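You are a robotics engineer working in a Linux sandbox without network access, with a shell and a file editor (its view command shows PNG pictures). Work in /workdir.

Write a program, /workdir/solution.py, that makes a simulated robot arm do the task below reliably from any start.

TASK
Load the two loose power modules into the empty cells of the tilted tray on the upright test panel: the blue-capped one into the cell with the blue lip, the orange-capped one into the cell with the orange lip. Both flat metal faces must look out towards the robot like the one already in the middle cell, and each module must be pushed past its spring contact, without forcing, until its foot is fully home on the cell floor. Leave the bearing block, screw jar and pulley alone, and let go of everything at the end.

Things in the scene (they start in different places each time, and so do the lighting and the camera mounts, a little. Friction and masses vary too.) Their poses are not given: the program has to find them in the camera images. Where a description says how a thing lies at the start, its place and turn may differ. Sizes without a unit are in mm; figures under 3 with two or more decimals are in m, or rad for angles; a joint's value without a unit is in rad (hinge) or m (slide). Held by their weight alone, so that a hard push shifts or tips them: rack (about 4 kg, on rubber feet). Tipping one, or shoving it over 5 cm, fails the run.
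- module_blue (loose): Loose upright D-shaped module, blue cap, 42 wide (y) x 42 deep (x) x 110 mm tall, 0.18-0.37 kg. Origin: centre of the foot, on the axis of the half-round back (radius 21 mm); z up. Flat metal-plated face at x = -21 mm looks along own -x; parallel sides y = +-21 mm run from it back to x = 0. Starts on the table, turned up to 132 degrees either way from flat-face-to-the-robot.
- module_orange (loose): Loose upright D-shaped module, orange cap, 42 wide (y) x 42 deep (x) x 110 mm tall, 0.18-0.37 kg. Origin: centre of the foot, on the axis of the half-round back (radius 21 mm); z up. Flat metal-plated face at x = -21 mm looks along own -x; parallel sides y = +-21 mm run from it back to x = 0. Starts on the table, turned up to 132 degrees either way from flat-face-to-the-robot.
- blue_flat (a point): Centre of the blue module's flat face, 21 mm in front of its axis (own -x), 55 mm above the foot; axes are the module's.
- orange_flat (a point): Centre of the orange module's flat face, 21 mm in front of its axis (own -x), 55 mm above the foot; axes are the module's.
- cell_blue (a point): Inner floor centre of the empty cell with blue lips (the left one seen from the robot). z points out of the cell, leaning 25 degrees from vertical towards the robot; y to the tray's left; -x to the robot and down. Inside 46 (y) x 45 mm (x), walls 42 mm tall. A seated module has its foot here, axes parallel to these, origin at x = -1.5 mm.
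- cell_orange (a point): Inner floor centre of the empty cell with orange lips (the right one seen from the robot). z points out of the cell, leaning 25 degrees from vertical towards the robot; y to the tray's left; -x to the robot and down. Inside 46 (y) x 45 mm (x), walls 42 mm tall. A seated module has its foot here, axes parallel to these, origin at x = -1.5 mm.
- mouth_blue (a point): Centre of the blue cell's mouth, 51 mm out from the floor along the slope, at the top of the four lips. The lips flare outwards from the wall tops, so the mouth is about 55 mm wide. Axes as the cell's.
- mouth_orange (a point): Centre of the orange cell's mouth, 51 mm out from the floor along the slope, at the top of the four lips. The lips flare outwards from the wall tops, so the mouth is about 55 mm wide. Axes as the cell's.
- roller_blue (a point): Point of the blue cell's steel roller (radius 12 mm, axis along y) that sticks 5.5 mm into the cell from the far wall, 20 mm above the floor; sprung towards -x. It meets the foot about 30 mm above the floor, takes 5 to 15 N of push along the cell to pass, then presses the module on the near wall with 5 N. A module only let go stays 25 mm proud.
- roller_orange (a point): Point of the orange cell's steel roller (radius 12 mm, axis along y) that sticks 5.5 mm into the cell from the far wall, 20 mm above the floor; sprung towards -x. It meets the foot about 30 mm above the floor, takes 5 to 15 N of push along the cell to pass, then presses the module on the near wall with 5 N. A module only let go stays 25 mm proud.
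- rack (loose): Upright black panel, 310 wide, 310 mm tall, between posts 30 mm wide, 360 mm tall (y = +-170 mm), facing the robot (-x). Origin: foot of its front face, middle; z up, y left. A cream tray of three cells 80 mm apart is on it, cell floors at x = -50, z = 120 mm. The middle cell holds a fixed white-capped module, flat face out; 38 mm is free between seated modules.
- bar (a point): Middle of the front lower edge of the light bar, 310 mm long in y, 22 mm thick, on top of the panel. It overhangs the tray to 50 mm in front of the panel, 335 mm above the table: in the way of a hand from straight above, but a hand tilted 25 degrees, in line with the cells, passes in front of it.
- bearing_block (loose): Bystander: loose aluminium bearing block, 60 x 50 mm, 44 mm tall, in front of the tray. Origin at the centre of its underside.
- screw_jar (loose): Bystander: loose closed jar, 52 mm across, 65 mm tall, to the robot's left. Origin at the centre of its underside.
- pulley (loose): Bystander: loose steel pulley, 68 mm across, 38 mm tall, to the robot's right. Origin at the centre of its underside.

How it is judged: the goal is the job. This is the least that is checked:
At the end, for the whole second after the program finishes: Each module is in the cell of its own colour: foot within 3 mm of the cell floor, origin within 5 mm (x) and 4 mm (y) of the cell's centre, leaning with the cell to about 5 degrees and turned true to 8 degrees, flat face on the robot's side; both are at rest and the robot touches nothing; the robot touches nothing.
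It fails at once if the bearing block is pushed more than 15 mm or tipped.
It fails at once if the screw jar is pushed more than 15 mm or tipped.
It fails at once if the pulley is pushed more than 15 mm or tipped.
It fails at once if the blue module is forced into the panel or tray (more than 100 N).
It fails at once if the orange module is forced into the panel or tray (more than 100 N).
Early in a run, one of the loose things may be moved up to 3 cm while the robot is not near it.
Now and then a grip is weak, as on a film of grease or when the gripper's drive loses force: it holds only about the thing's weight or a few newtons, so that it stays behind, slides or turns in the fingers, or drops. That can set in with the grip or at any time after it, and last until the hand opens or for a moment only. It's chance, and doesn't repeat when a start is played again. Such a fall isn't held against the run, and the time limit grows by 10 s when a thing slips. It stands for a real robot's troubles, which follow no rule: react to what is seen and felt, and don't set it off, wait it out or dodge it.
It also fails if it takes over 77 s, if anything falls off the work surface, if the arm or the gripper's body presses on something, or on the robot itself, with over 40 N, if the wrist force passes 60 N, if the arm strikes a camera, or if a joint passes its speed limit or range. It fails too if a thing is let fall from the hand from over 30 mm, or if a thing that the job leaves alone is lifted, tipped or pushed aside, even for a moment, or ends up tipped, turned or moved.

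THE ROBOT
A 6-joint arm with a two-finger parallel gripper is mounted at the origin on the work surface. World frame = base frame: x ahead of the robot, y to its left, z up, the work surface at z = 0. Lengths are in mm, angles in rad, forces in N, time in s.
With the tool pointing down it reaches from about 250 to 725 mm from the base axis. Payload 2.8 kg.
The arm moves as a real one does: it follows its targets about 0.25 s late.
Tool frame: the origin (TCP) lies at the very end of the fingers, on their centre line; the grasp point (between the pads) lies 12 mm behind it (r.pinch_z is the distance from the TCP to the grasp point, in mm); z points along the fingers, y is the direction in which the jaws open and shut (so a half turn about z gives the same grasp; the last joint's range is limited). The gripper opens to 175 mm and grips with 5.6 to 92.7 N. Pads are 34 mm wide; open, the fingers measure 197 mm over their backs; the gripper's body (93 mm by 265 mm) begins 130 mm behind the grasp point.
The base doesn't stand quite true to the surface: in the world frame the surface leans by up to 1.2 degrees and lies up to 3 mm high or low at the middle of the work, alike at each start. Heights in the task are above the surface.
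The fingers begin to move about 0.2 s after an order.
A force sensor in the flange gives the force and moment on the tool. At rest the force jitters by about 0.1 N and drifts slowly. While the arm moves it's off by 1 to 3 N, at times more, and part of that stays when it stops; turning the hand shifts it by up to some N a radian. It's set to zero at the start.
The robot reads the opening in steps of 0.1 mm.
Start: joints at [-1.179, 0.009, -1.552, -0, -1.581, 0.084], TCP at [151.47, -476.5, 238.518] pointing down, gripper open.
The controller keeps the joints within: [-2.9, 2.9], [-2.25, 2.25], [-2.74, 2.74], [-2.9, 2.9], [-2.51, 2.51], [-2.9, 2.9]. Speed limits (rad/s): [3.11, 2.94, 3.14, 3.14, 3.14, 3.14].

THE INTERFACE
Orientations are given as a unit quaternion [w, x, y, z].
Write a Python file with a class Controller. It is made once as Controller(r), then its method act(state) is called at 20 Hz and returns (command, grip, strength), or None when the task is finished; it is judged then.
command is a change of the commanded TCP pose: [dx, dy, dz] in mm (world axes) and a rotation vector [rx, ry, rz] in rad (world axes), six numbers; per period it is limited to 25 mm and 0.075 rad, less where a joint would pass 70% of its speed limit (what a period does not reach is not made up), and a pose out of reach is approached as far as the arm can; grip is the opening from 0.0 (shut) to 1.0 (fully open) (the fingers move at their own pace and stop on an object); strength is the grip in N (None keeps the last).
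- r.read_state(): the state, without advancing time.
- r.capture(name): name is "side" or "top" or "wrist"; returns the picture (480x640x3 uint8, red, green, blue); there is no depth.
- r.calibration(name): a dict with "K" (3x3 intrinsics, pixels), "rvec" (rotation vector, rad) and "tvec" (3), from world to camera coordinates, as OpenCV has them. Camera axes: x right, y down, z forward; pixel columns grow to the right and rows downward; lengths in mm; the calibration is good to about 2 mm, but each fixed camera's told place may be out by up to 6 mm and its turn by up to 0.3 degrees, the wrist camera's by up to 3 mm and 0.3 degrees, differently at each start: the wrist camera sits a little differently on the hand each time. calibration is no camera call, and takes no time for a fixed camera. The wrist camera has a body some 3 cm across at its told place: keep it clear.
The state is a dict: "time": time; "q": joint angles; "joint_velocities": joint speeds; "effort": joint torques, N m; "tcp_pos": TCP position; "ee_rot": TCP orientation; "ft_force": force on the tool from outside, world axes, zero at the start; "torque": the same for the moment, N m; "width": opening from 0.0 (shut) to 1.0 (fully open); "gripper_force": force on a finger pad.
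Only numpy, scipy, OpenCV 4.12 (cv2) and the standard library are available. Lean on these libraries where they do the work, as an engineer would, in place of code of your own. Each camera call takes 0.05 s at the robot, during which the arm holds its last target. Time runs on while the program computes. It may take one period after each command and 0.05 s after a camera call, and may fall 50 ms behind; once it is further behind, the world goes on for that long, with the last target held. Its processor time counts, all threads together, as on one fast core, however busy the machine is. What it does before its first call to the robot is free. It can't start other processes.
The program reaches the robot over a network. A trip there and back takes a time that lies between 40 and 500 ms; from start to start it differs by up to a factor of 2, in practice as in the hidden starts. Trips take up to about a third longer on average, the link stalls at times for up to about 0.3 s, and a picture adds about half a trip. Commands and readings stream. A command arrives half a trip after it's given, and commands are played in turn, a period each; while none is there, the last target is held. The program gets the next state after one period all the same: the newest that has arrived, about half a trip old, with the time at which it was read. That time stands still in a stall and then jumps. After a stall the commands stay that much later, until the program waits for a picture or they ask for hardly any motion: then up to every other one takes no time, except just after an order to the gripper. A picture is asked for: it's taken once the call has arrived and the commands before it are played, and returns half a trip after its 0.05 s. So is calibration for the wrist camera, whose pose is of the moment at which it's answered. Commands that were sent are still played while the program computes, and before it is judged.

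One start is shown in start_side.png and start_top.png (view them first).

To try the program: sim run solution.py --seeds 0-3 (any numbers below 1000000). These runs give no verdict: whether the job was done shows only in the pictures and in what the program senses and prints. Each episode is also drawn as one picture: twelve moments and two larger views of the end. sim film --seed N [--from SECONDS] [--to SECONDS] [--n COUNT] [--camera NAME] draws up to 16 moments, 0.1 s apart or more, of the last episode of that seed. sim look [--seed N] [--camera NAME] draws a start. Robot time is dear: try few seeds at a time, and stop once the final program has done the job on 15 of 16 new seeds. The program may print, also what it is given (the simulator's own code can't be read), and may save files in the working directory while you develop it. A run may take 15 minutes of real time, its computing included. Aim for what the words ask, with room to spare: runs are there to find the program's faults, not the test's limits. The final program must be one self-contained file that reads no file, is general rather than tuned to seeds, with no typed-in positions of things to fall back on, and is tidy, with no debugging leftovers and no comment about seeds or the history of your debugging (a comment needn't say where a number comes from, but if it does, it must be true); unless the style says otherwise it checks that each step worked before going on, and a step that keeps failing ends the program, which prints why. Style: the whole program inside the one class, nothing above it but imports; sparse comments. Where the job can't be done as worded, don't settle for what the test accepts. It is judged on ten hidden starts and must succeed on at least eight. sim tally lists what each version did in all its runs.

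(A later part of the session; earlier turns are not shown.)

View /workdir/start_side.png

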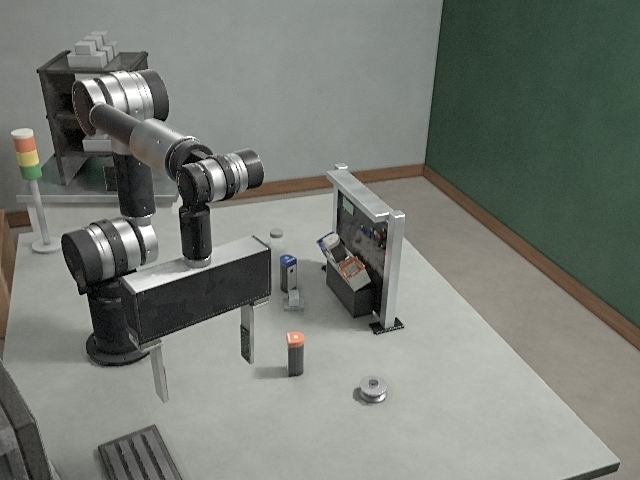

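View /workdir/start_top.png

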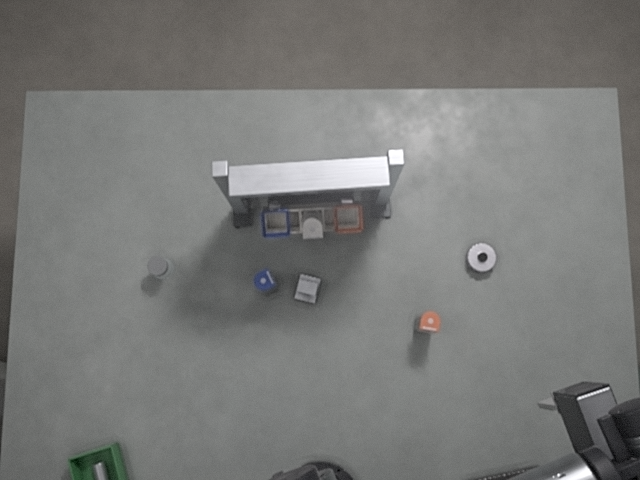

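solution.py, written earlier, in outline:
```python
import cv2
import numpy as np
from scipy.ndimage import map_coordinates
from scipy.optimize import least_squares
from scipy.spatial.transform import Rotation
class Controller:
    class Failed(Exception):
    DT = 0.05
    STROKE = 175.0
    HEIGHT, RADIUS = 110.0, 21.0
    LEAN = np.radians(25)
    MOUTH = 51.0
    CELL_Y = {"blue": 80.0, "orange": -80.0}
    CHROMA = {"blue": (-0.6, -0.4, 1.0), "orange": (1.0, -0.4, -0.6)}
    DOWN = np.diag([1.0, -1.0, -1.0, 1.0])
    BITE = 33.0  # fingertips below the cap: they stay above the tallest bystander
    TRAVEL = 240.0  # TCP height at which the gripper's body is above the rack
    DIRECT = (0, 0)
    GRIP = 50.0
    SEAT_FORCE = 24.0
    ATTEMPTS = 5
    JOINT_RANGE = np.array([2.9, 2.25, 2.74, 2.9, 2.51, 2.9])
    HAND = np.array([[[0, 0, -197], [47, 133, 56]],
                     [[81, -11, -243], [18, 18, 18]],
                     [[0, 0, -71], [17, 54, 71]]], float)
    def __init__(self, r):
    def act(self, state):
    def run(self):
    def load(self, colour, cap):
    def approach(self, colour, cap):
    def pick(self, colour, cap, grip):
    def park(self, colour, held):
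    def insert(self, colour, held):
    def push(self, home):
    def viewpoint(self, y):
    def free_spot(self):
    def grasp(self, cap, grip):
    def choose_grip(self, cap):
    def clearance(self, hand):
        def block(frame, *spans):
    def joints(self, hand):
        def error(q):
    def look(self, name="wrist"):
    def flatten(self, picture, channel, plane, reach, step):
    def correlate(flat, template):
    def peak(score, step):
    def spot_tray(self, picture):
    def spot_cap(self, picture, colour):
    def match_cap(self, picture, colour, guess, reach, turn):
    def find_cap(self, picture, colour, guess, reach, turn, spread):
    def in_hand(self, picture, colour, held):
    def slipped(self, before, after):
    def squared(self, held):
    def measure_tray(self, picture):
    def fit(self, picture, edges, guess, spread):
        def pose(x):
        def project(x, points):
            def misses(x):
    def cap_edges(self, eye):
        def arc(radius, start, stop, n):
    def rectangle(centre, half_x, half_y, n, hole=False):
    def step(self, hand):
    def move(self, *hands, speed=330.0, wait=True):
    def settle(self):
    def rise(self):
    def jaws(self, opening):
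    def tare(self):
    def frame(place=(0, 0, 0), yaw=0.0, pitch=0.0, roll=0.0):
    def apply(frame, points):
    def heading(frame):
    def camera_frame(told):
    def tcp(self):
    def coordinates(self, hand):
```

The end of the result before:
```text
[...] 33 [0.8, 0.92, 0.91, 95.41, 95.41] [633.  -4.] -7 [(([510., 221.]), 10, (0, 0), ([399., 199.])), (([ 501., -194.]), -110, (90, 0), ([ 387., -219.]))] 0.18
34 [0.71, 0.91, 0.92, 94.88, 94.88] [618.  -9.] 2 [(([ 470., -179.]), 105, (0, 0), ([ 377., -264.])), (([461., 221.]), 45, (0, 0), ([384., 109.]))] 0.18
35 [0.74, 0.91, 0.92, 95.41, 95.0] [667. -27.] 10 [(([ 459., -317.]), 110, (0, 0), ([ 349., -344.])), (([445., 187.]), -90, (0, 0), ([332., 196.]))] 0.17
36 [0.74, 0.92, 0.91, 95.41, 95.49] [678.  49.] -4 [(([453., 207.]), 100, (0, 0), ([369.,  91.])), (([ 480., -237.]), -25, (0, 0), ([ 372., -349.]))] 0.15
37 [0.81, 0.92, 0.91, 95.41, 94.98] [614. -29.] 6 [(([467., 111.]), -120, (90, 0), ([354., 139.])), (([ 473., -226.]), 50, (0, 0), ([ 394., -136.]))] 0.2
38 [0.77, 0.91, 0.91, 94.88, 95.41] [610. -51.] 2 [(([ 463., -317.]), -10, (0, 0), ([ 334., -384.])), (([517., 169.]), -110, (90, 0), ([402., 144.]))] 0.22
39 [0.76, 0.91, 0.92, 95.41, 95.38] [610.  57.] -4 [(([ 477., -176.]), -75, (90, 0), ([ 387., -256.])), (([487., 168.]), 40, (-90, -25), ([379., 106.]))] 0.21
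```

```bash
cd /workdir; cat solution.py devtail.py > dev.py; sim run dev.py --seeds 0
```

```text
seed 0: ran (52.03 s, 0.33 s of it while the program computed)
  peaks (forces smoothed over 0.04 s; joint_speed as a share of its limit): {'wrist_N': 39.85, 'joint_speed': 0.68}
  printed:
      0.0 tray score 0.7306374907493591
      0.0 cap score 0.9205553531646729
      0.0 cap score 0.9093189835548401
      2.9 fit 1.0 0.19
      2.9 tray [644.8 -37.8 120.8] -11.08 [-7.1 -1.9  4.2]
      4.6 match 0.97
      4.6 fit 0.94 0.17
      4.6 grip (90, -25) [513.16 -95.71 109.73] -126.09075578332767
      6.3 match 0.99
      6.3 fit 1.0 0.17
      6.3 cap [513.37 -95.03 109.7 ] -125.78636107247006
      8.2 match 0.98
      8.2 fit 1.0 0.21
      9.1 match 0.98
      9.1 fit 1.0 0.22
      9.1 change [-0.01 -0.   -0.25] [ 0.4  0.1 -0. ] held [  8.62  -0.5  -30.25] [-21.3 -19.8  87.7]
      9.9 spot [ 411.63 -153.67] 95.86823
     14.5 down -3.5 0.3131392225408405
     18.4 match 0.97
     18.4 fit 0.88 0.16
     18.4 grip (0, 0) [ 411.26 -144.73  110.28] -12.434382393198778
     19.7 match 0.97
     19.7 fit 0.99 0.26
     19.7 cap [ 410.94 -144.73  110.  ] -12.481612429461933
     21.5 match 0.95
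     21.5 fit 0.92 0.27
     22.4 match 0.95
     22.4 fit 0.92 0.31
     22.4 change [-0.1  -0.03 -0.39] [-0.2  0.3  0.1] held [  6.45  -0.17 -31.55] [ 0.3 -3.9  0.5]
     25.0 match 0.94
     25.0 fit 0.88 0.23
     25.0 change [0.8  0.21 1.85] [ 0.3 -0.5  0.3] held [  7.49  -0.37 -33.73] [ 0.9 -3.1  0.2]
     25.0 fit 1.0 0.18
     25.0 tray [644.9 -38.9 120.7] -11.15 [ 0.3 -1.  -0.2]
     31.4 push 4 [-0.4 -0.  -4.8] -1.798656057466111 [-10.06   1.44  34.56]
     31.4 match 0.86
     31.4 fit 0.92 0.22
     31.4 held [  7.21  -0.31 -33.36] [  7.49  -0.37 -33.73]
     32.1 match 0.85
     32.1 fit 0.87 0.23
     32.1 seated [-1.93 -0.38 -1.82]
     35.2 match 0.98
     35.2 fit 0.89 0.18
     35.2 grip (0, 0) [450.32 221.2  109.62] 59.03862659855187
     36.5 match 0.97
     36.5 fit 0.99 0.23
     36.5 cap [450.19 220.72 108.13] 59.25772511830133
     38.4 match 0.92
     38.4 fit 0.94 0.19
     39.3 match 0.92
     39.3 fit 0.94 0.24
     39.3 change [-0.09 -0.06 -0.35] [ 0.8  0.2 -0.2] held [  5.9   -0.06 -30.08] [ 0.9 -4.5  0.3]
     42.3 match 0.94
     42.3 fit 0.92 0.22
     42.3 change [ 0.3  -0.07  0.69] [ 1.7  0.2 -0.2] held [  6.36  -0.05 -31.08] [ 1.8 -4.5  0.4]
     42.3 fit 1.0 0.21
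     42.3 tray [644.5 -37.5 120.4] -11.16 [-0.8  1.2  0.1]
     49.3 push 4 [-0.6 -0.  -7. ] -4.109036085377109 [-11.34   0.13  31.78]
     49.3 match 0.87
     49.3 fit 0.93 0.24
     49.3 held [  6.3   -0.09 -30.99] [  6.36  -0.05 -31.08]
     49.9 match 0.87
     49.9 fit 0.83 0.24
     49.9 seated [-1.47  0.54 -2.41]
     50.7 Both modules are seated.
     50.7 saved 3901
seed 0 drawn, picture: /workdir/pics/film_3_0.png
1 run
```

```bash
cd /workdir; cat > show.py <<'E'
import pickle,sys,numpy as np,cv2
np.set_printoptions(suppress=True,precision=1,linewidth=160)
log,shots,cal,out=pickle.load(open(f'd/run_{sys.argv[1]}.pk','rb'))
if sys.argv[2]=='push':
    for st,note,T,o in log[::2]:
        if note: print(f"{st['time']:.2f}",*note,round(st['gripper_force']))
elif sys.argv[2]=='log':
    for st,note,T,o in log[::int(sys.argv[5]) if len(sys.argv)>5 else 2]:
        if float(sys.argv[3])<st['time']<float(sys.argv[4]): print(f"{st['time']:.2f}",st['tcp_pos'],T[:3,3],st['ft_force'],st['torque']*10,round(st['width']*175,1),round(st['gripper_force'],1),o)
else:
    im=[cv2.putText(i[...,::-1].copy(),f"{k} {s['time']:.1f}",(5,25),0,.8,(0,255,255),2) for k,(n,i,s) in enumerate(shots) if float(sys.argv[3])<s['time']<float(sys.argv[4])]
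    im+=[im[0]*0]*(-len(im)%3);cv2.imwrite('m.png',np.vstack([np.hstack(im[i:i+3]) for i in range(0,len(im),3)]))
E
python3 show.py 3901 push;python3 show.py 3901 log 8.5 19 4; python3 show.py 3901 im 21 51
```

View /workdir/m.png

View /workdir/pics/film_3_0.png

```text
26.50 [-0.1  0.1  0.2] [-0. -0. 57.] 57.65 50
26.60 [-0.3 -0.1  0. ] [-0.  -0.  54.8] 57.43 50
26.69 [-0.3  0.3  0.1] [-0.  -0.  52.6] 57.14 50
26.80 [-0.1 -0.3  0.1] [-0.  -0.  50.4] 56.26 50
26.89 [-0.2  0.4 -0.1] [-0.  -0.  48.2] 55.12 50
26.92 [-0.1  0.3 -0.1] [-0. -0. 46.] 54.76 50
26.92 [-0.1  0.3 -0.1] [-0.  -0.  43.8] 54.76 50
27.19 [0.1 0.3 0.4] [-0.  -0.  41.6] 49.24 50
27.30 [ 0.5  0.4 -0.7] [-0.  -0.  39.4] 47.95 50
27.40 [0.7 0.4 0.2] [-0.  -0.  37.2] 46.64 50
27.50 [0.6 0.9 0.6] [-0. -0. 35.] 44.78 50
27.59 [0.2 0.9 0.5] [-0.  -0.  32.8] 42.83 50
27.70 [ 0.1  0.2 -0. ] [-0.  -0.  30.6] 40.47 50
27.80 [0.3 0.5 0.3] [-0.  -0.  28.4] 38.3 50
27.89 [0.4 0.3 0.2] [-0.  -0.  26.2] 36.31 50
28.00 [0.3 0.3 0.3] [-0. -0. 24.] 33.93 50
28.10 [0.8 0.3 0.2] [-0.  -0.  21.8] 31.75 50
28.20 [-0.2  0.3 -0.1] [-0.  -0.  19.6] 29.55 50
28.30 [0.1 0.7 0.4] [-0.  -0.  17.4] 27.35 50
28.40 [-0.7  0.3  2.3] [-0.  -0.  15.2] 25.17 50
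28.42 [-1.6  0.3  3. ] [-0. -0. 13.] 24.79 50
28.42 [-1.6  0.3  3. ] [-0.  -0.  10.8] 24.79 50
28.69 [-1.3  0.6  2. ] [-0.  -0.   8.6] 18.68 50
28.80 [-1.3  0.4  2. ] [-0.  -0.   6.7] 16.35 50
28.90 [-1.9 -0.   2.1] [-0.  -0.   5.3] 14.53 50
29.00 [-1.2  0.2  2. ] [-0.  -0.   4.3] 12.58 50
29.09 [-1.8  0.1  1.7] [-0.  -0.   3.6] 10.66 50
29.20 [-2.1 -0.4  1.7] [-0. -0.  3.] 8.51 50
29.29 [-2.4 -0.1  1.6] [-0.  -0.   2.6] 6.95 50
29.40 [-2.7  0.1  1.8] [-0.  -0.   2.2] 5.51 50
29.50 [-2.9  0.7  1.8] [-0.  -0.   1.8] 4.52 50
29.60 [-3.3  0.3  1.4] [-0.  -0.   1.4] 3.78 50
29.70 [-3.   0.3  0.8] [-0. -0.  1.] 3.21 50
29.79 [-3.5  0.9  1.4] [-0.  -0.   0.6] 2.76 50
29.89 [-3.4  0.9  1.3] [-0.  -0.   0.2] 2.33 50
29.99 [-3.6  1.   1.3] [-0.  -0.  -0.2] 1.91 50
30.10 [-3.4  0.2  1.8] [-0.  -0.  -0.6] 1.46 50
30.15 [-3.6  0.2  1.8] [-0. -0. -1.] 1.27 50
30.15 [-3.6  0.2  1.8] [-0.  -0.  -1.4] 1.27 50
30.40 [-3.5  0.6  1.3] [-0.  -0.  -1.8] 0.25 50
30.50 [-3.6  0.5  1.2] [-0.  -0.  -2.2] -0.14 50
30.59 [-3.6  0.4  1.3] [-0.  -0.  -2.6] -0.51 50
30.70 [-4.   0.5  1.5] [-0. -0. -3.] -0.94 50
30.80 [-4.1  0.5  1.3] [-0.  -0.  -3.4] -1.33 50
30.90 [-5.   0.6  8.5] [-0.  -0.  -3.8] -1.58 50
31.00 [-6.   0.6 12.9] [-0.  -0.  -4.2] -1.62 50
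31.09 [-7.   0.8 17.7] [-0.1 -0.  -4.6] -1.66 50
31.20 [-8.   1.2 24. ] [-0.2 -0.  -4.8] -1.71 50
31.30 [-9.1  1.4 29.7] [-0.3 -0.  -4.9] -1.75 50
43.82 [ 0.2  0.3 -0.1] [-0. -0. 57.] 57.68 50
43.88 [ 0.2 -0.1 -0.2] [-0.  -0.  54.8] 57.53 50
44.02 [ 0.1 -0.4  0. ] [-0.  -0.  52.6] 57.1 50
44.11 [ 0.2 -0.4 -0.2] [-0.  -0.  50.4] 56.68 50
44.22 [ 0.3  0.  -0.5] [-0.  -0.  48.2] 56.03 50
44.32 [-0.1  0.1 -0.1] [-0. -0. 46.] 54.97 50
44.41 [-0.3 -0.  -0. ] [-0.  -0.  43.8] 53.71 50
44.52 [ 0.9  0.6 -0.3] [-0.  -0.  41.6] 51.29 50
44.62 [ 0.6 -0.4 -0.1] [-0.  -0.  39.4] 48.67 50
44.72 [ 0.5  0.  -0.6] [-0.  -0.  37.2] 46.24 50
44.82 [ 0.4  0.2 -0.1] [-0. -0. 35.] 43.96 50
44.92 [ 0.3  0.8 -0.2] [-0.  -0.  32.8] 41.7 50
45.01 [ 1.  -0.3 -0.1] [-0.  -0.  30.6] 39.66 50
45.11 [ 0.  -0.5 -0.1] [-0.  -0.  28.4] 37.44 50
45.22 [ 0.2 -0.2  0.3] [-0.  -0.  26.2] 35.03 50
45.32 [ 0.2  0.5 -0.4] [-0. -0. 24.] 32.83 50
45.42 [ 0.2 -0.1 -0.3] [-0.  -0.  21.8] 30.62 50
45.52 [ 0.2 -0.2 -0.2] [-0.  -0.  19.6] 28.41 50
45.56 [ 0.1 -0.7  0. ] [-0.  -0.  17.4] 27.48 50
45.71 [0.2 0.3 0.6] [-0.  -0.  15.2] 24.22 50
45.82 [-1.2  0.1  3.8] [-0. -0. 13.] 21.91 50
45.92 [-1.8  0.6  3. ] [-0.  -0.  10.8] 19.8 50
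46.02 [-1.2  0.2  1.9] [-0.  -0.   8.6] 17.47 50
46.12 [-1.5 -0.5  2.3] [-0.  -0.   6.7] 15.16 50
46.21 [-1.4 -0.1  1.8] [-0.  -0.   5.3] 13.1 50
46.32 [-2.1 -0.3  1.2] [-0.  -0.   4.3] 10.75 50
46.42 [-2.6  0.5  1.1] [-0.  -0.   3.6] 8.72 50
46.52 [-2.6  0.3  1.1] [-0. -0.  3.] 6.99 50
46.61 [-2.1 -0.1  1.1] [-0.  -0.   2.6] 5.75 50
46.72 [-2.8 -0.1  1.6] [-0.  -0.   2.2] 4.62 50
46.82 [-2.8  0.   1.5] [-0.  -0.   1.8] 3.86 50
46.92 [-2.8  0.4  1.5] [-0.  -0.   1.4] 3.27 50
47.02 [-3.3  0.1  1.4] [-0. -0.  1.] 2.79 50
47.12 [-3.2  0.1  1.4] [-0.  -0.   0.6] 2.34 50
47.21 [-3.6  0.3  1.2] [-0.  -0.   0.2] 1.96 50
47.32 [-3.6  0.3  1.5] [-0.  -0.  -0.2] 1.49 50
47.42 [-3.4  0.4  1.6] [-0.  -0.  -0.6] 1.09 50
47.52 [-3.7 -0.2  1.2] [-0. -0. -1.] 0.7 50
47.62 [-3.9 -0.1  1.3] [-0.  -0.  -1.4] 0.29 50
47.71 [-4.2 -0.   1.4] [-0.  -0.  -1.8] -0.08 50
47.81 [-3.7 -0.3  1.3] [-0.  -0.  -2.2] -0.47 50
47.92 [-3.9  0.1  1.1] [-0.  -0.  -2.6] -0.91 50
48.02 [-3.9  0.3  1.2] [-0. -0. -3.] -1.31 50
48.12 [-4.4  0.   1.2] [-0.  -0.  -3.4] -1.69 50
48.21 [-4.1 -0.3  1.2] [-0.  -0.  -3.8] -2.06 50
48.32 [-4.7 -0.4  1.3] [-0.  -0.  -4.2] -2.49 50
48.41 [-4.3  0.3  1.2] [-0.  -0.  -4.6] -2.85 50
48.52 [-4.2 -0.   1.3] [-0. -0. -5.] -3.27 50
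48.62 [-4.2 -0.5  1.2] [-0.1 -0.  -5.4] -3.66 50
48.72 [-5.6 -0.1  7.8] [-0.1 -0.  -5.8] -3.88 50
48.81 [-6.6  0.  11.1] [-0.1 -0.  -6.2] -3.92 50
48.92 [-7.7  0.3 16.5] [-0.2 -0.  -6.6] -3.99 50
49.02 [-8.7  0.3 21.6] [-0.3 -0.  -6.9] -4.03 50
49.12 [-9.6  0.3 26.2] [-0.4 -0.  -7. ] -4.08 50
49.22 [-11.    0.3  30.3] [-0.5 -0.  -7. ] -4.1 50
8.58 [517.6 -98.1  78.2] [517.5 -98.   89. ] [-3.2 -0.2 -1.9] [ 6.   7.  -0.3] 41.6 49.8 0.0
8.78 [515.3 -98.8  80.6] [517.5 -98.   89.8] [-2.9 -1.2 -7.1] [ 7.2 12.8 -0.7] 41.6 49.9 0.0
8.97 [517.4 -98.4  88. ] [517.5 -98.   89.8] [-3.9 -1.9 -5.7] [ 6.8 11.8 -0.3] 41.6 49.9 0.0
9.30 [517.3 -98.3  89.7] [517.5 -98.  107.8] [-4.  -1.4 -6.4] [ 7.  12.  -0.3] 41.6 49.9 0.0
9.45 [516.7 -98.4  92. ] [517.5 -98.  164.9] [-4.  -1.  -7.7] [ 7.5 12.9 -0.4] 41.6 49.9 0.0
9.71 [517.9 -99.1 127.1] [517.5 -98.  222. ] [-4.3 -1.1 -8.4] [ 7.6 12.5 -0.2] 41.6 49.9 0.0
9.91 [518.6 -99.8 174.5] [516.8 -98.3 240. ] [-4.3  0.1 -7.6] [ 7.1 12.  -0.3] 41.6 49.9 0.0
10.11 [519.5 -99.8 220.3] [ 507.6 -102.7  240. ] [-3.2 -1.7 -4.5] [ 6.  10.8 -0.5] 41.6 49.9 0.0
10.30 [516.4 -97.3 235.7] [ 494.5 -108.9  240. ] [-1.7 -0.2 -4.8] [7.7 8.8 1. ] 41.6 49.8 0.0
10.51 [ 504.2 -101.9  239.8] [ 481.4 -115.2  240. ] [-4.7 -2.2 -5.6] [ 4.4 13.5 -0.1] 41.6 49.8 0.0
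10.71 [ 492.2 -108.7  240.9] [ 468.2 -121.4  240. ] [-4.8 -3.5 -3.2] [ 0.7 12.2  0. ] 41.6 49.8 0.0
10.91 [ 477.6 -115.5  239.6] [ 455.1 -127.7  240. ] [-5.8 -4.7 -6.4] [-2.8 15.1  0.1] 41.6 49.8 0.0
11.11 [ 465.2 -122.3  240.5] [ 441.9 -134.   240. ] [-7.7 -6.6 -7. ] [-6.4 14.8  0.4] 41.6 49.8 0.0
11.30 [ 453.6 -128.4  241. ] [ 428.8 -140.2  240. ] [-8.6 -7.8 -5.6] [-9.8 13.2  0.6] 41.6 49.8 0.0
11.51 [ 440.9 -134.9  241.7] [ 415.7 -146.5  240. ] [-7.2 -8.6 -7.9] [-13.   10.9   1.1] 41.6 49.8 0.0
11.71 [ 429.  -140.   242.4] [ 412.7 -147.9  189.4] [ -6.8 -10.3  -5.7] [-15.    7.4   1.1] 41.6 49.8 0.0
11.91 [ 420.7 -145.6  230.5] [ 412.7 -147.9  123.7] [ -3.3 -12.5  -5.2] [-18.6   2.7   0.4] 41.6 49.9 0.0
12.11 [ 417.7 -147.4  184.2] [ 412.7 -147.9   90.8] [ -5.4 -11.8  -5.5] [-16.7   4.    1.8] 41.6 49.9 0.0
12.31 [ 416.4 -147.4  129.6] [ 412.7 -147.9   90.8] [ -5.4 -11.5  -8.1] [-18.4   4.1   1.9] 41.6 49.9 0.0
12.51 [ 414.9 -147.5  102.4] [ 412.7 -147.9   90.8] [ -5.9 -10.1  -7.6] [-17.9   3.8   1.7] 41.6 49.9 0.0
12.71 [ 414.  -148.    94.6] [ 412.7 -147.9   90.8] [ -5.8 -11.6  -6.2] [-17.5   3.8   1.7] 41.6 49.9 0.0
12.91 [ 413.4 -148.    92.2] [ 412.7 -147.9   90.8] [ -5.7 -11.5  -6.3] [-17.3   3.6   1.8] 41.6 49.9 0.0
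13.10 [ 413.1 -147.9   91.5] [ 412.7 -147.9   89.3] [ -5.5 -11.2  -6.3] [-17.3   3.5   1.7] 41.6 49.9 0.0
13.30 [ 413.  -147.9   90.7] [ 412.7 -147.9   87.3] [ -5.6 -11.8  -6.5] [-17.3   3.5   1.9] 41.6 49.9 0.0
13.50 [ 412.9 -147.9   89. ] [ 412.7 -147.9   85.3] [ -6.3 -11.1  -6.1] [-17.2   3.8   1.9] 41.6 49.9 0.0
13.70 [ 412.8 -147.9   87. ] [ 412.7 -147.9   83.3] [ -5.8 -11.5  -6.2] [-17.4   3.7   2. ] 41.6 49.9 0.0
13.91 [ 412.8 -148.    84.9] [ 412.7 -147.9   81.3] [ -6.1 -11.3  -5.8] [-17.1   3.6   1.9] 41.6 49.9 0.0
14.10 [ 412.7 -148.    83. ] [ 412.7 -147.9   79.3] [ -6.3 -10.9  -5.5] [-17.1   3.7   1.9] 41.6 49.9 0.0
14.31 [ 412.7 -148.1   80.9] [ 412.7 -147.9   77.3] [ -6.1 -11.1  -5.9] [-17.1   3.8   1.9] 41.6 49.9 0.0
14.50 [ 412.7 -148.1   79.2] [ 412.7 -147.9   79.2] [ -5.4 -10.7   2.8] [-6.   1.1  1.3] 41.6 49.8 0.0
14.71 [ 412.7 -147.7   79. ] [ 412.7 -147.9   79.2] [ -6.9 -11.5  10.9] [1.6 5.8 3. ] 41.6 49.8 84.0
14.91 [ 412.9 -147.9   78.8] [ 412.7 -147.9   79.2] [ -5.6 -11.9  -2.2] [-12.8   2.5   1.7] 57.2 0.0 84.0
15.10 [ 412.9 -147.9   78.8] [ 412.7 -147.9   82.4] [ -5.7 -11.3  -2.6] [-12.8   3.1   1.9] 83.3 0.0 84.0
15.31 [ 412.9 -147.9   78.8] [ 412.7 -147.9  127.4] [ -6.  -11.6  -3.4] [-13.2   3.    1.7] 84.0 0.0 84.0
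15.50 [ 411.9 -146.4   96.7] [ 412.7 -147.9  191.7] [ -5.7 -11.7  -3.9] [-13.6   3.2   2. ] 84.0 0.0 84.0
15.71 [ 414.4 -147.4  149.9] [ 412.7 -147.9  236.8] [ -4.5 -11.5  -2.1] [-12.9   2.8   1.8] 84.0 0.0 84.0
15.90 [ 414.9 -148.8  202.9] [ 412.7 -147.9  240. ] [ -5.  -11.1  -2. ] [-12.    2.8   2. ] 84.0 0.0 84.0
16.10 [ 413.4 -150.4  229.9] [ 412.7 -147.9  240. ] [ -4.8 -13.1  -2.6] [-14.    2.5   1.6] 84.0 0.0 84.0
16.31 [ 410.2 -149.5  237. ] [ 412.2 -148.1  240. ] [ -6.1 -13.6  -1.5] [-10.6   2.7   1.8] 84.0 0.0 84.0
16.51 [ 409.4 -145.7  238.7] [ 411.  -148.8  240. ] [-5.6 -9.8 -0.2] [-4.7  1.7  1.6] 84.0 0.0 84.0
16.71 [ 410.7 -146.1  240.9] [ 409.7 -149.5  240. ] [ -7.  -10.1  -0.3] [-4.   2.2  1.4] 84.0 0.0 84.0
16.90 [ 410.1 -148.1  241.4] [ 408.5 -150.2  240. ] [ -6.2 -10.1  -0.3] [-3.6  2.4  1.2] 84.0 0.0 84.0
17.11 [ 408.9 -149.3  241.5] [ 407.3 -150.9  240. ] [-8.2 -8.2  1.5] [-3.1  2.8  1.3] 84.0 0.0 84.0
17.31 [ 408.  -149.7  241.5] [ 406.  -151.6  240. ] [-9.7 -7.  -0.4] [-2.3  2.9  0.9] 84.0 0.0 84.0
17.51 [ 407.2 -149.8  241.5] [ 404.9 -152.2  240. ] [-8.1 -5.1 -1.4] [-1.9  2.6  0.8] 84.0 0.0 84.0
17.70 [ 406.6 -149.9  241.5] [ 404.8 -152.3  240. ] [-8.8 -3.5 -0.1] [-1.1  2.6  0.5] 84.0 0.0 84.0
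17.90 [ 405.9 -150.4  241.6] [ 404.8 -152.3  240. ] [-6.8 -2.  -0.6] [-1.   2.4  0.3] 84.0 0.0 84.0
18.11 [ 405.4 -150.9  241.3] [ 404.8 -152.3  240. ] [-6.8 -2.1 -0.1] [-0.8  2.1  0.4] 84.0 0.0 84.0
18.31 [ 404.6 -151.7  240.7] [ 404.8 -152.3  240. ] [-6.9 -2.6  0.1] [-0.8  2.5  0.5] 84.0 0.0 84.0
18.70 [ 404.9 -152.2  240.4] [ 404.4 -143.2  216.6] [-6.4 -2.5  0.1] [-0.8  2.2  0.7] 84.0 0.0 84.0
18.90 [ 405.2 -148.5  233.1] [ 404.4 -143.2  154.8] [-6.3 -1.9  2.3] [-0.6  2.4  0.5] 84.0 0.0 84.0
```

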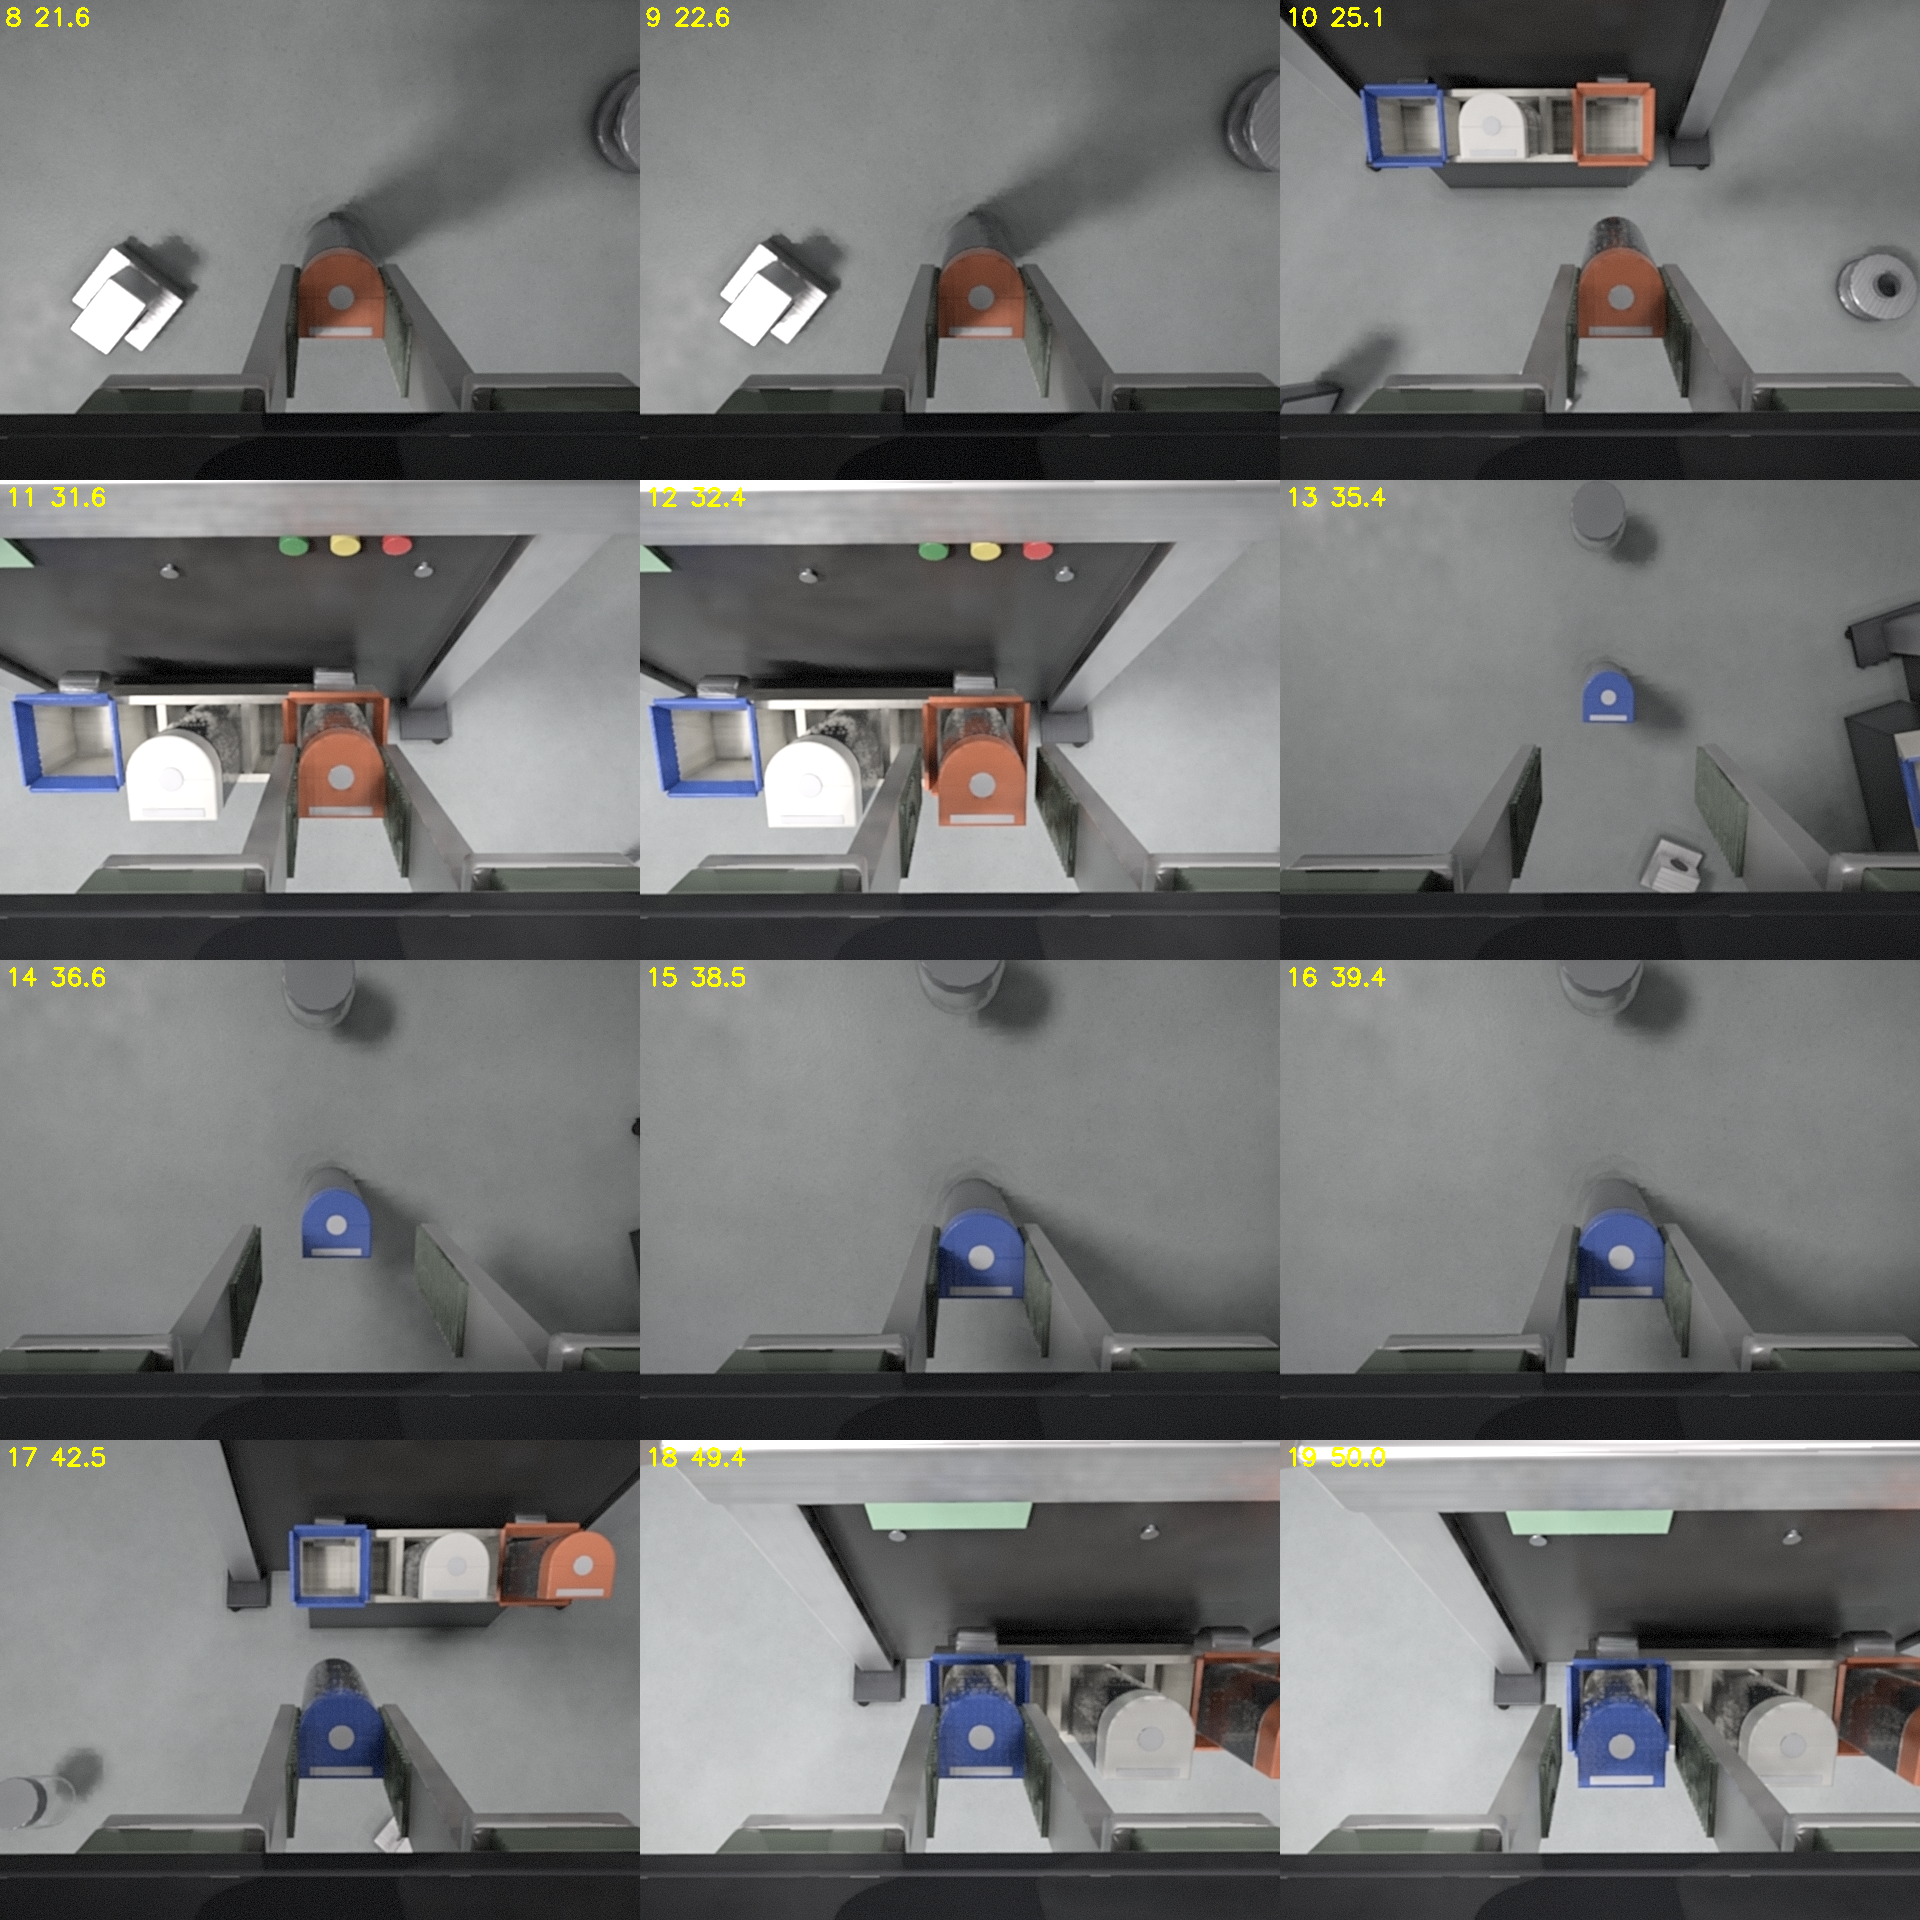

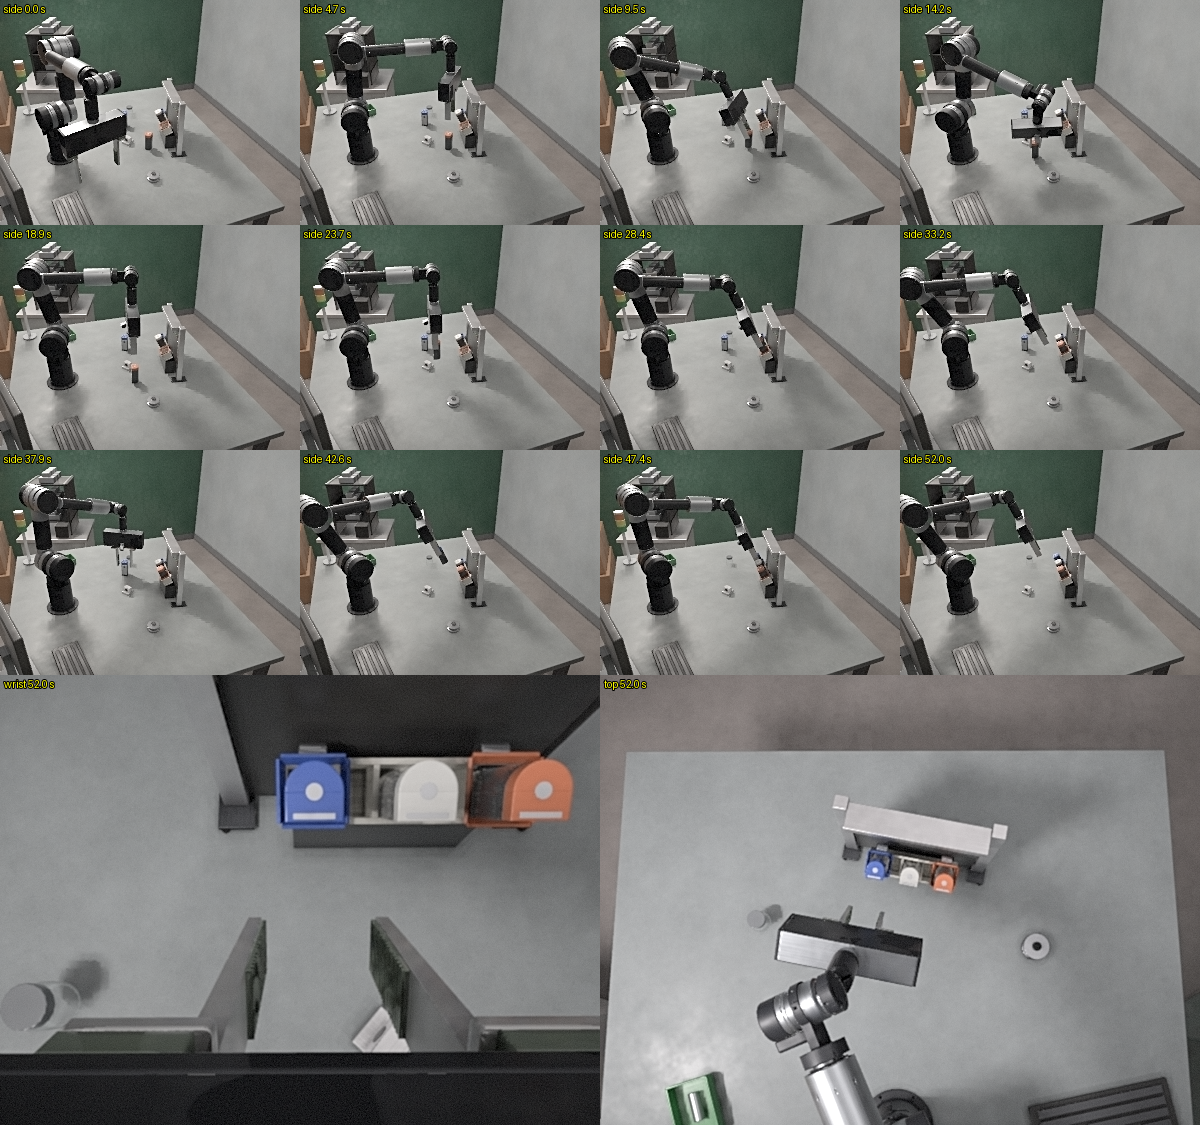

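```bash
cd /workdir; cat > off.py <<'E'
import pickle,numpy as np,cv2,solution
from solution import Controller
from scipy.spatial.transform import Rotation
np.set_printoptions(suppress=True,precision=1,linewidth=160)
solution.print=lambda *a:0
class Rr:
    def capture(s,n): return s.shot[1]
    def read_state(s): return s.shot[2]
    def calibration(s,n): return s.cal[n]
def load(tag,cls=Controller):
    log,shots,cal,out=pickle.load(open(f'd/run_{tag}.pk','rb'))
    r=Rr();r.cal=cal;c=cls(r);c.state=log[0][0];c.mount=np.linalg.inv(c.tcp())@c.camera_frame(cal['wrist']);c.lens=cal['wrist']['K']
    def pic(i): r.shot=shots[i];return c.look(shots[i][0])
    return c,pic,shots
if __name__=='__main__':
  for mode in (0,1):
    class C(Controller):
        def cap_edges(s,eye):
            e=Controller.cap_edges(s,eye)
            return e[e[:,2]>-1] if mode else e
    c,pic,shots=load(3901,C)
    for col,ids in (('orange',(8,9,10,11)),('blue',(15,16,17,18))):
        for i in ids:
            p=pic(i);h=c.in_hand(p,col,c.frame((7,0,-33))@c.DOWN)
            print(mode,col,i,h[:3,3],np.degrees(Rotation.from_matrix((h@c.DOWN)[:3,:3]).as_rotvec()))
E
python3 off.py
cat > topple.py <<'E'


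class Controller(Controller):
    def run(s):
        s.target = s.home = s.tcp()
        s.mount = np.linalg.inv(s.home) @ s.camera_frame(s.r.calibration("wrist"))
        s.lens = s.r.calibration("wrist")["K"]
        s.overview = s.look("top"); s.tray = s.spot_tray(s.overview)
        caps = {c: s.spot_cap(s.overview, c) for c in s.CELL_Y}
        s.opening=84.
        for c in caps:
            cap,grip=yield from s.approach(c,caps[c])
            held=yield from s.pick(c,cap,grip)
            yield from s.rise()
            v=s.viewpoint(s.CELL_Y[c])
            if c=='blue':
                s.opening=84.
                yield from s.move(s.level(v),v)
            else:
                yield from s.move(s.level(v),v)
                yield from s.jaws(84.)
                for i in range(10): yield np.zeros(6)
            s.look()
        for p in ((400,0,330),(380,150,260),(380,-130,260)):
            yield from s.move(s.frame(p)@s.DOWN); s.look()
        yield from s.move(s.home); s.look('top'); s.look('side')
E
cat solution.py devtail.py topple.py > dev.py; sim run dev.py --seeds 3
```

```text
0 orange 8 [  6.6  -0.2 -31.9] [ 0.5 -3.6  0.5]
0 orange 9 [  6.5  -0.2 -31.6] [ 0.1 -3.8  0.4]
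0 orange 10 [  7.5  -0.4 -33.8] [ 0.9 -3.   0.2]
0 orange 11 [  7.3  -0.3 -33.6] [ 0.1 -2.1  0.3]
0 blue 15 [  6.   -0.1 -30.4] [ 0.1 -4.3  0.1]
0 blue 16 [  6.   -0.1 -30.3] [ 0.7 -4.2  0.2]
0 blue 17 [  6.4  -0.1 -31.2] [ 1.7 -4.4  0.4]
0 blue 18 [  6.3  -0.1 -31. ] [ 0.6 -4.1  0.2]
1 orange 8 [  6.2  -0.2 -30.9] [-0.3 -4.7  0.4]
1 orange 9 [  6.1  -0.1 -30.5] [-0.8 -4.9  0.2]
1 orange 10 [  6.6  -0.2 -31.7] [-0.2 -3.1  0.2]
1 orange 11 [  6.9  -0.2 -32.5] [-0.3 -2.7  0.3]
1 blue 15 [  5.7   0.  -29.5] [ 0.4 -5.2  0.4]
1 blue 16 [  5.8  -0.  -29.7] [ 0.8 -4.9  0.4]
1 blue 17 [  5.8  -0.  -29.8] [ 0.6 -4.7  0.2]
1 blue 18 [  5.9  -0.  -29.9] [ 0.2 -4.9  0.2]
seed 3: ran (28.98 s, 0.31 s of it while the program computed)
  peaks (forces smoothed over 0.04 s; joint_speed as a share of its limit): {'wrist_N': 4.95, 'joint_speed': 0.49}
  printed:
      0.0 tray score 0.7633922696113586
      0.0 cap score 0.91854327917099
      0.0 cap score 0.9102902412414551
      3.3 match 0.97
      3.3 fit 0.94 0.21
      3.3 grip (0, 0) [416.8  175.37 108.56] -80.48121120226628
      4.7 match 0.97
      4.7 fit 0.99 0.23
      4.7 cap [395.88 175.78 108.01] -80.85708086808758
      6.6 match 0.92
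      6.6 fit 0.93 0.23
      7.5 match 0.93
      7.5 fit 0.93 0.2
      7.5 change [-0.17 -0.03 -0.49] [-0.2  0.2 -0. ] held [  6.75  -0.8  -31.63] [ 1.1 -3.5  0.9]
     12.9 match 0.97
     12.9 fit 0.88 0.18
     12.9 grip (0, 0) [ 463.69 -180.2   113.54] 5.027600855659158
     14.3 match 0.97
     14.3 fit 0.93 0.24
     14.3 cap [ 464.04 -179.66  113.09] 5.16829728580716
     16.1 match 0.93
     16.1 fit 0.87 0.24
     17.0 match 0.93
     17.0 fit 0.86 0.28
     17.0 change [ 0.01 -0.03 -0.12] [ 0.5  0.3 -0. ] held [  6.52  -1.13 -30.44] [-0.4 -3.8  0.3]
     27.4 Both modules are seated.
     27.4 saved 5937
seed 3 drawn, picture: /workdir/pics/film_4_3.png
1 run
```

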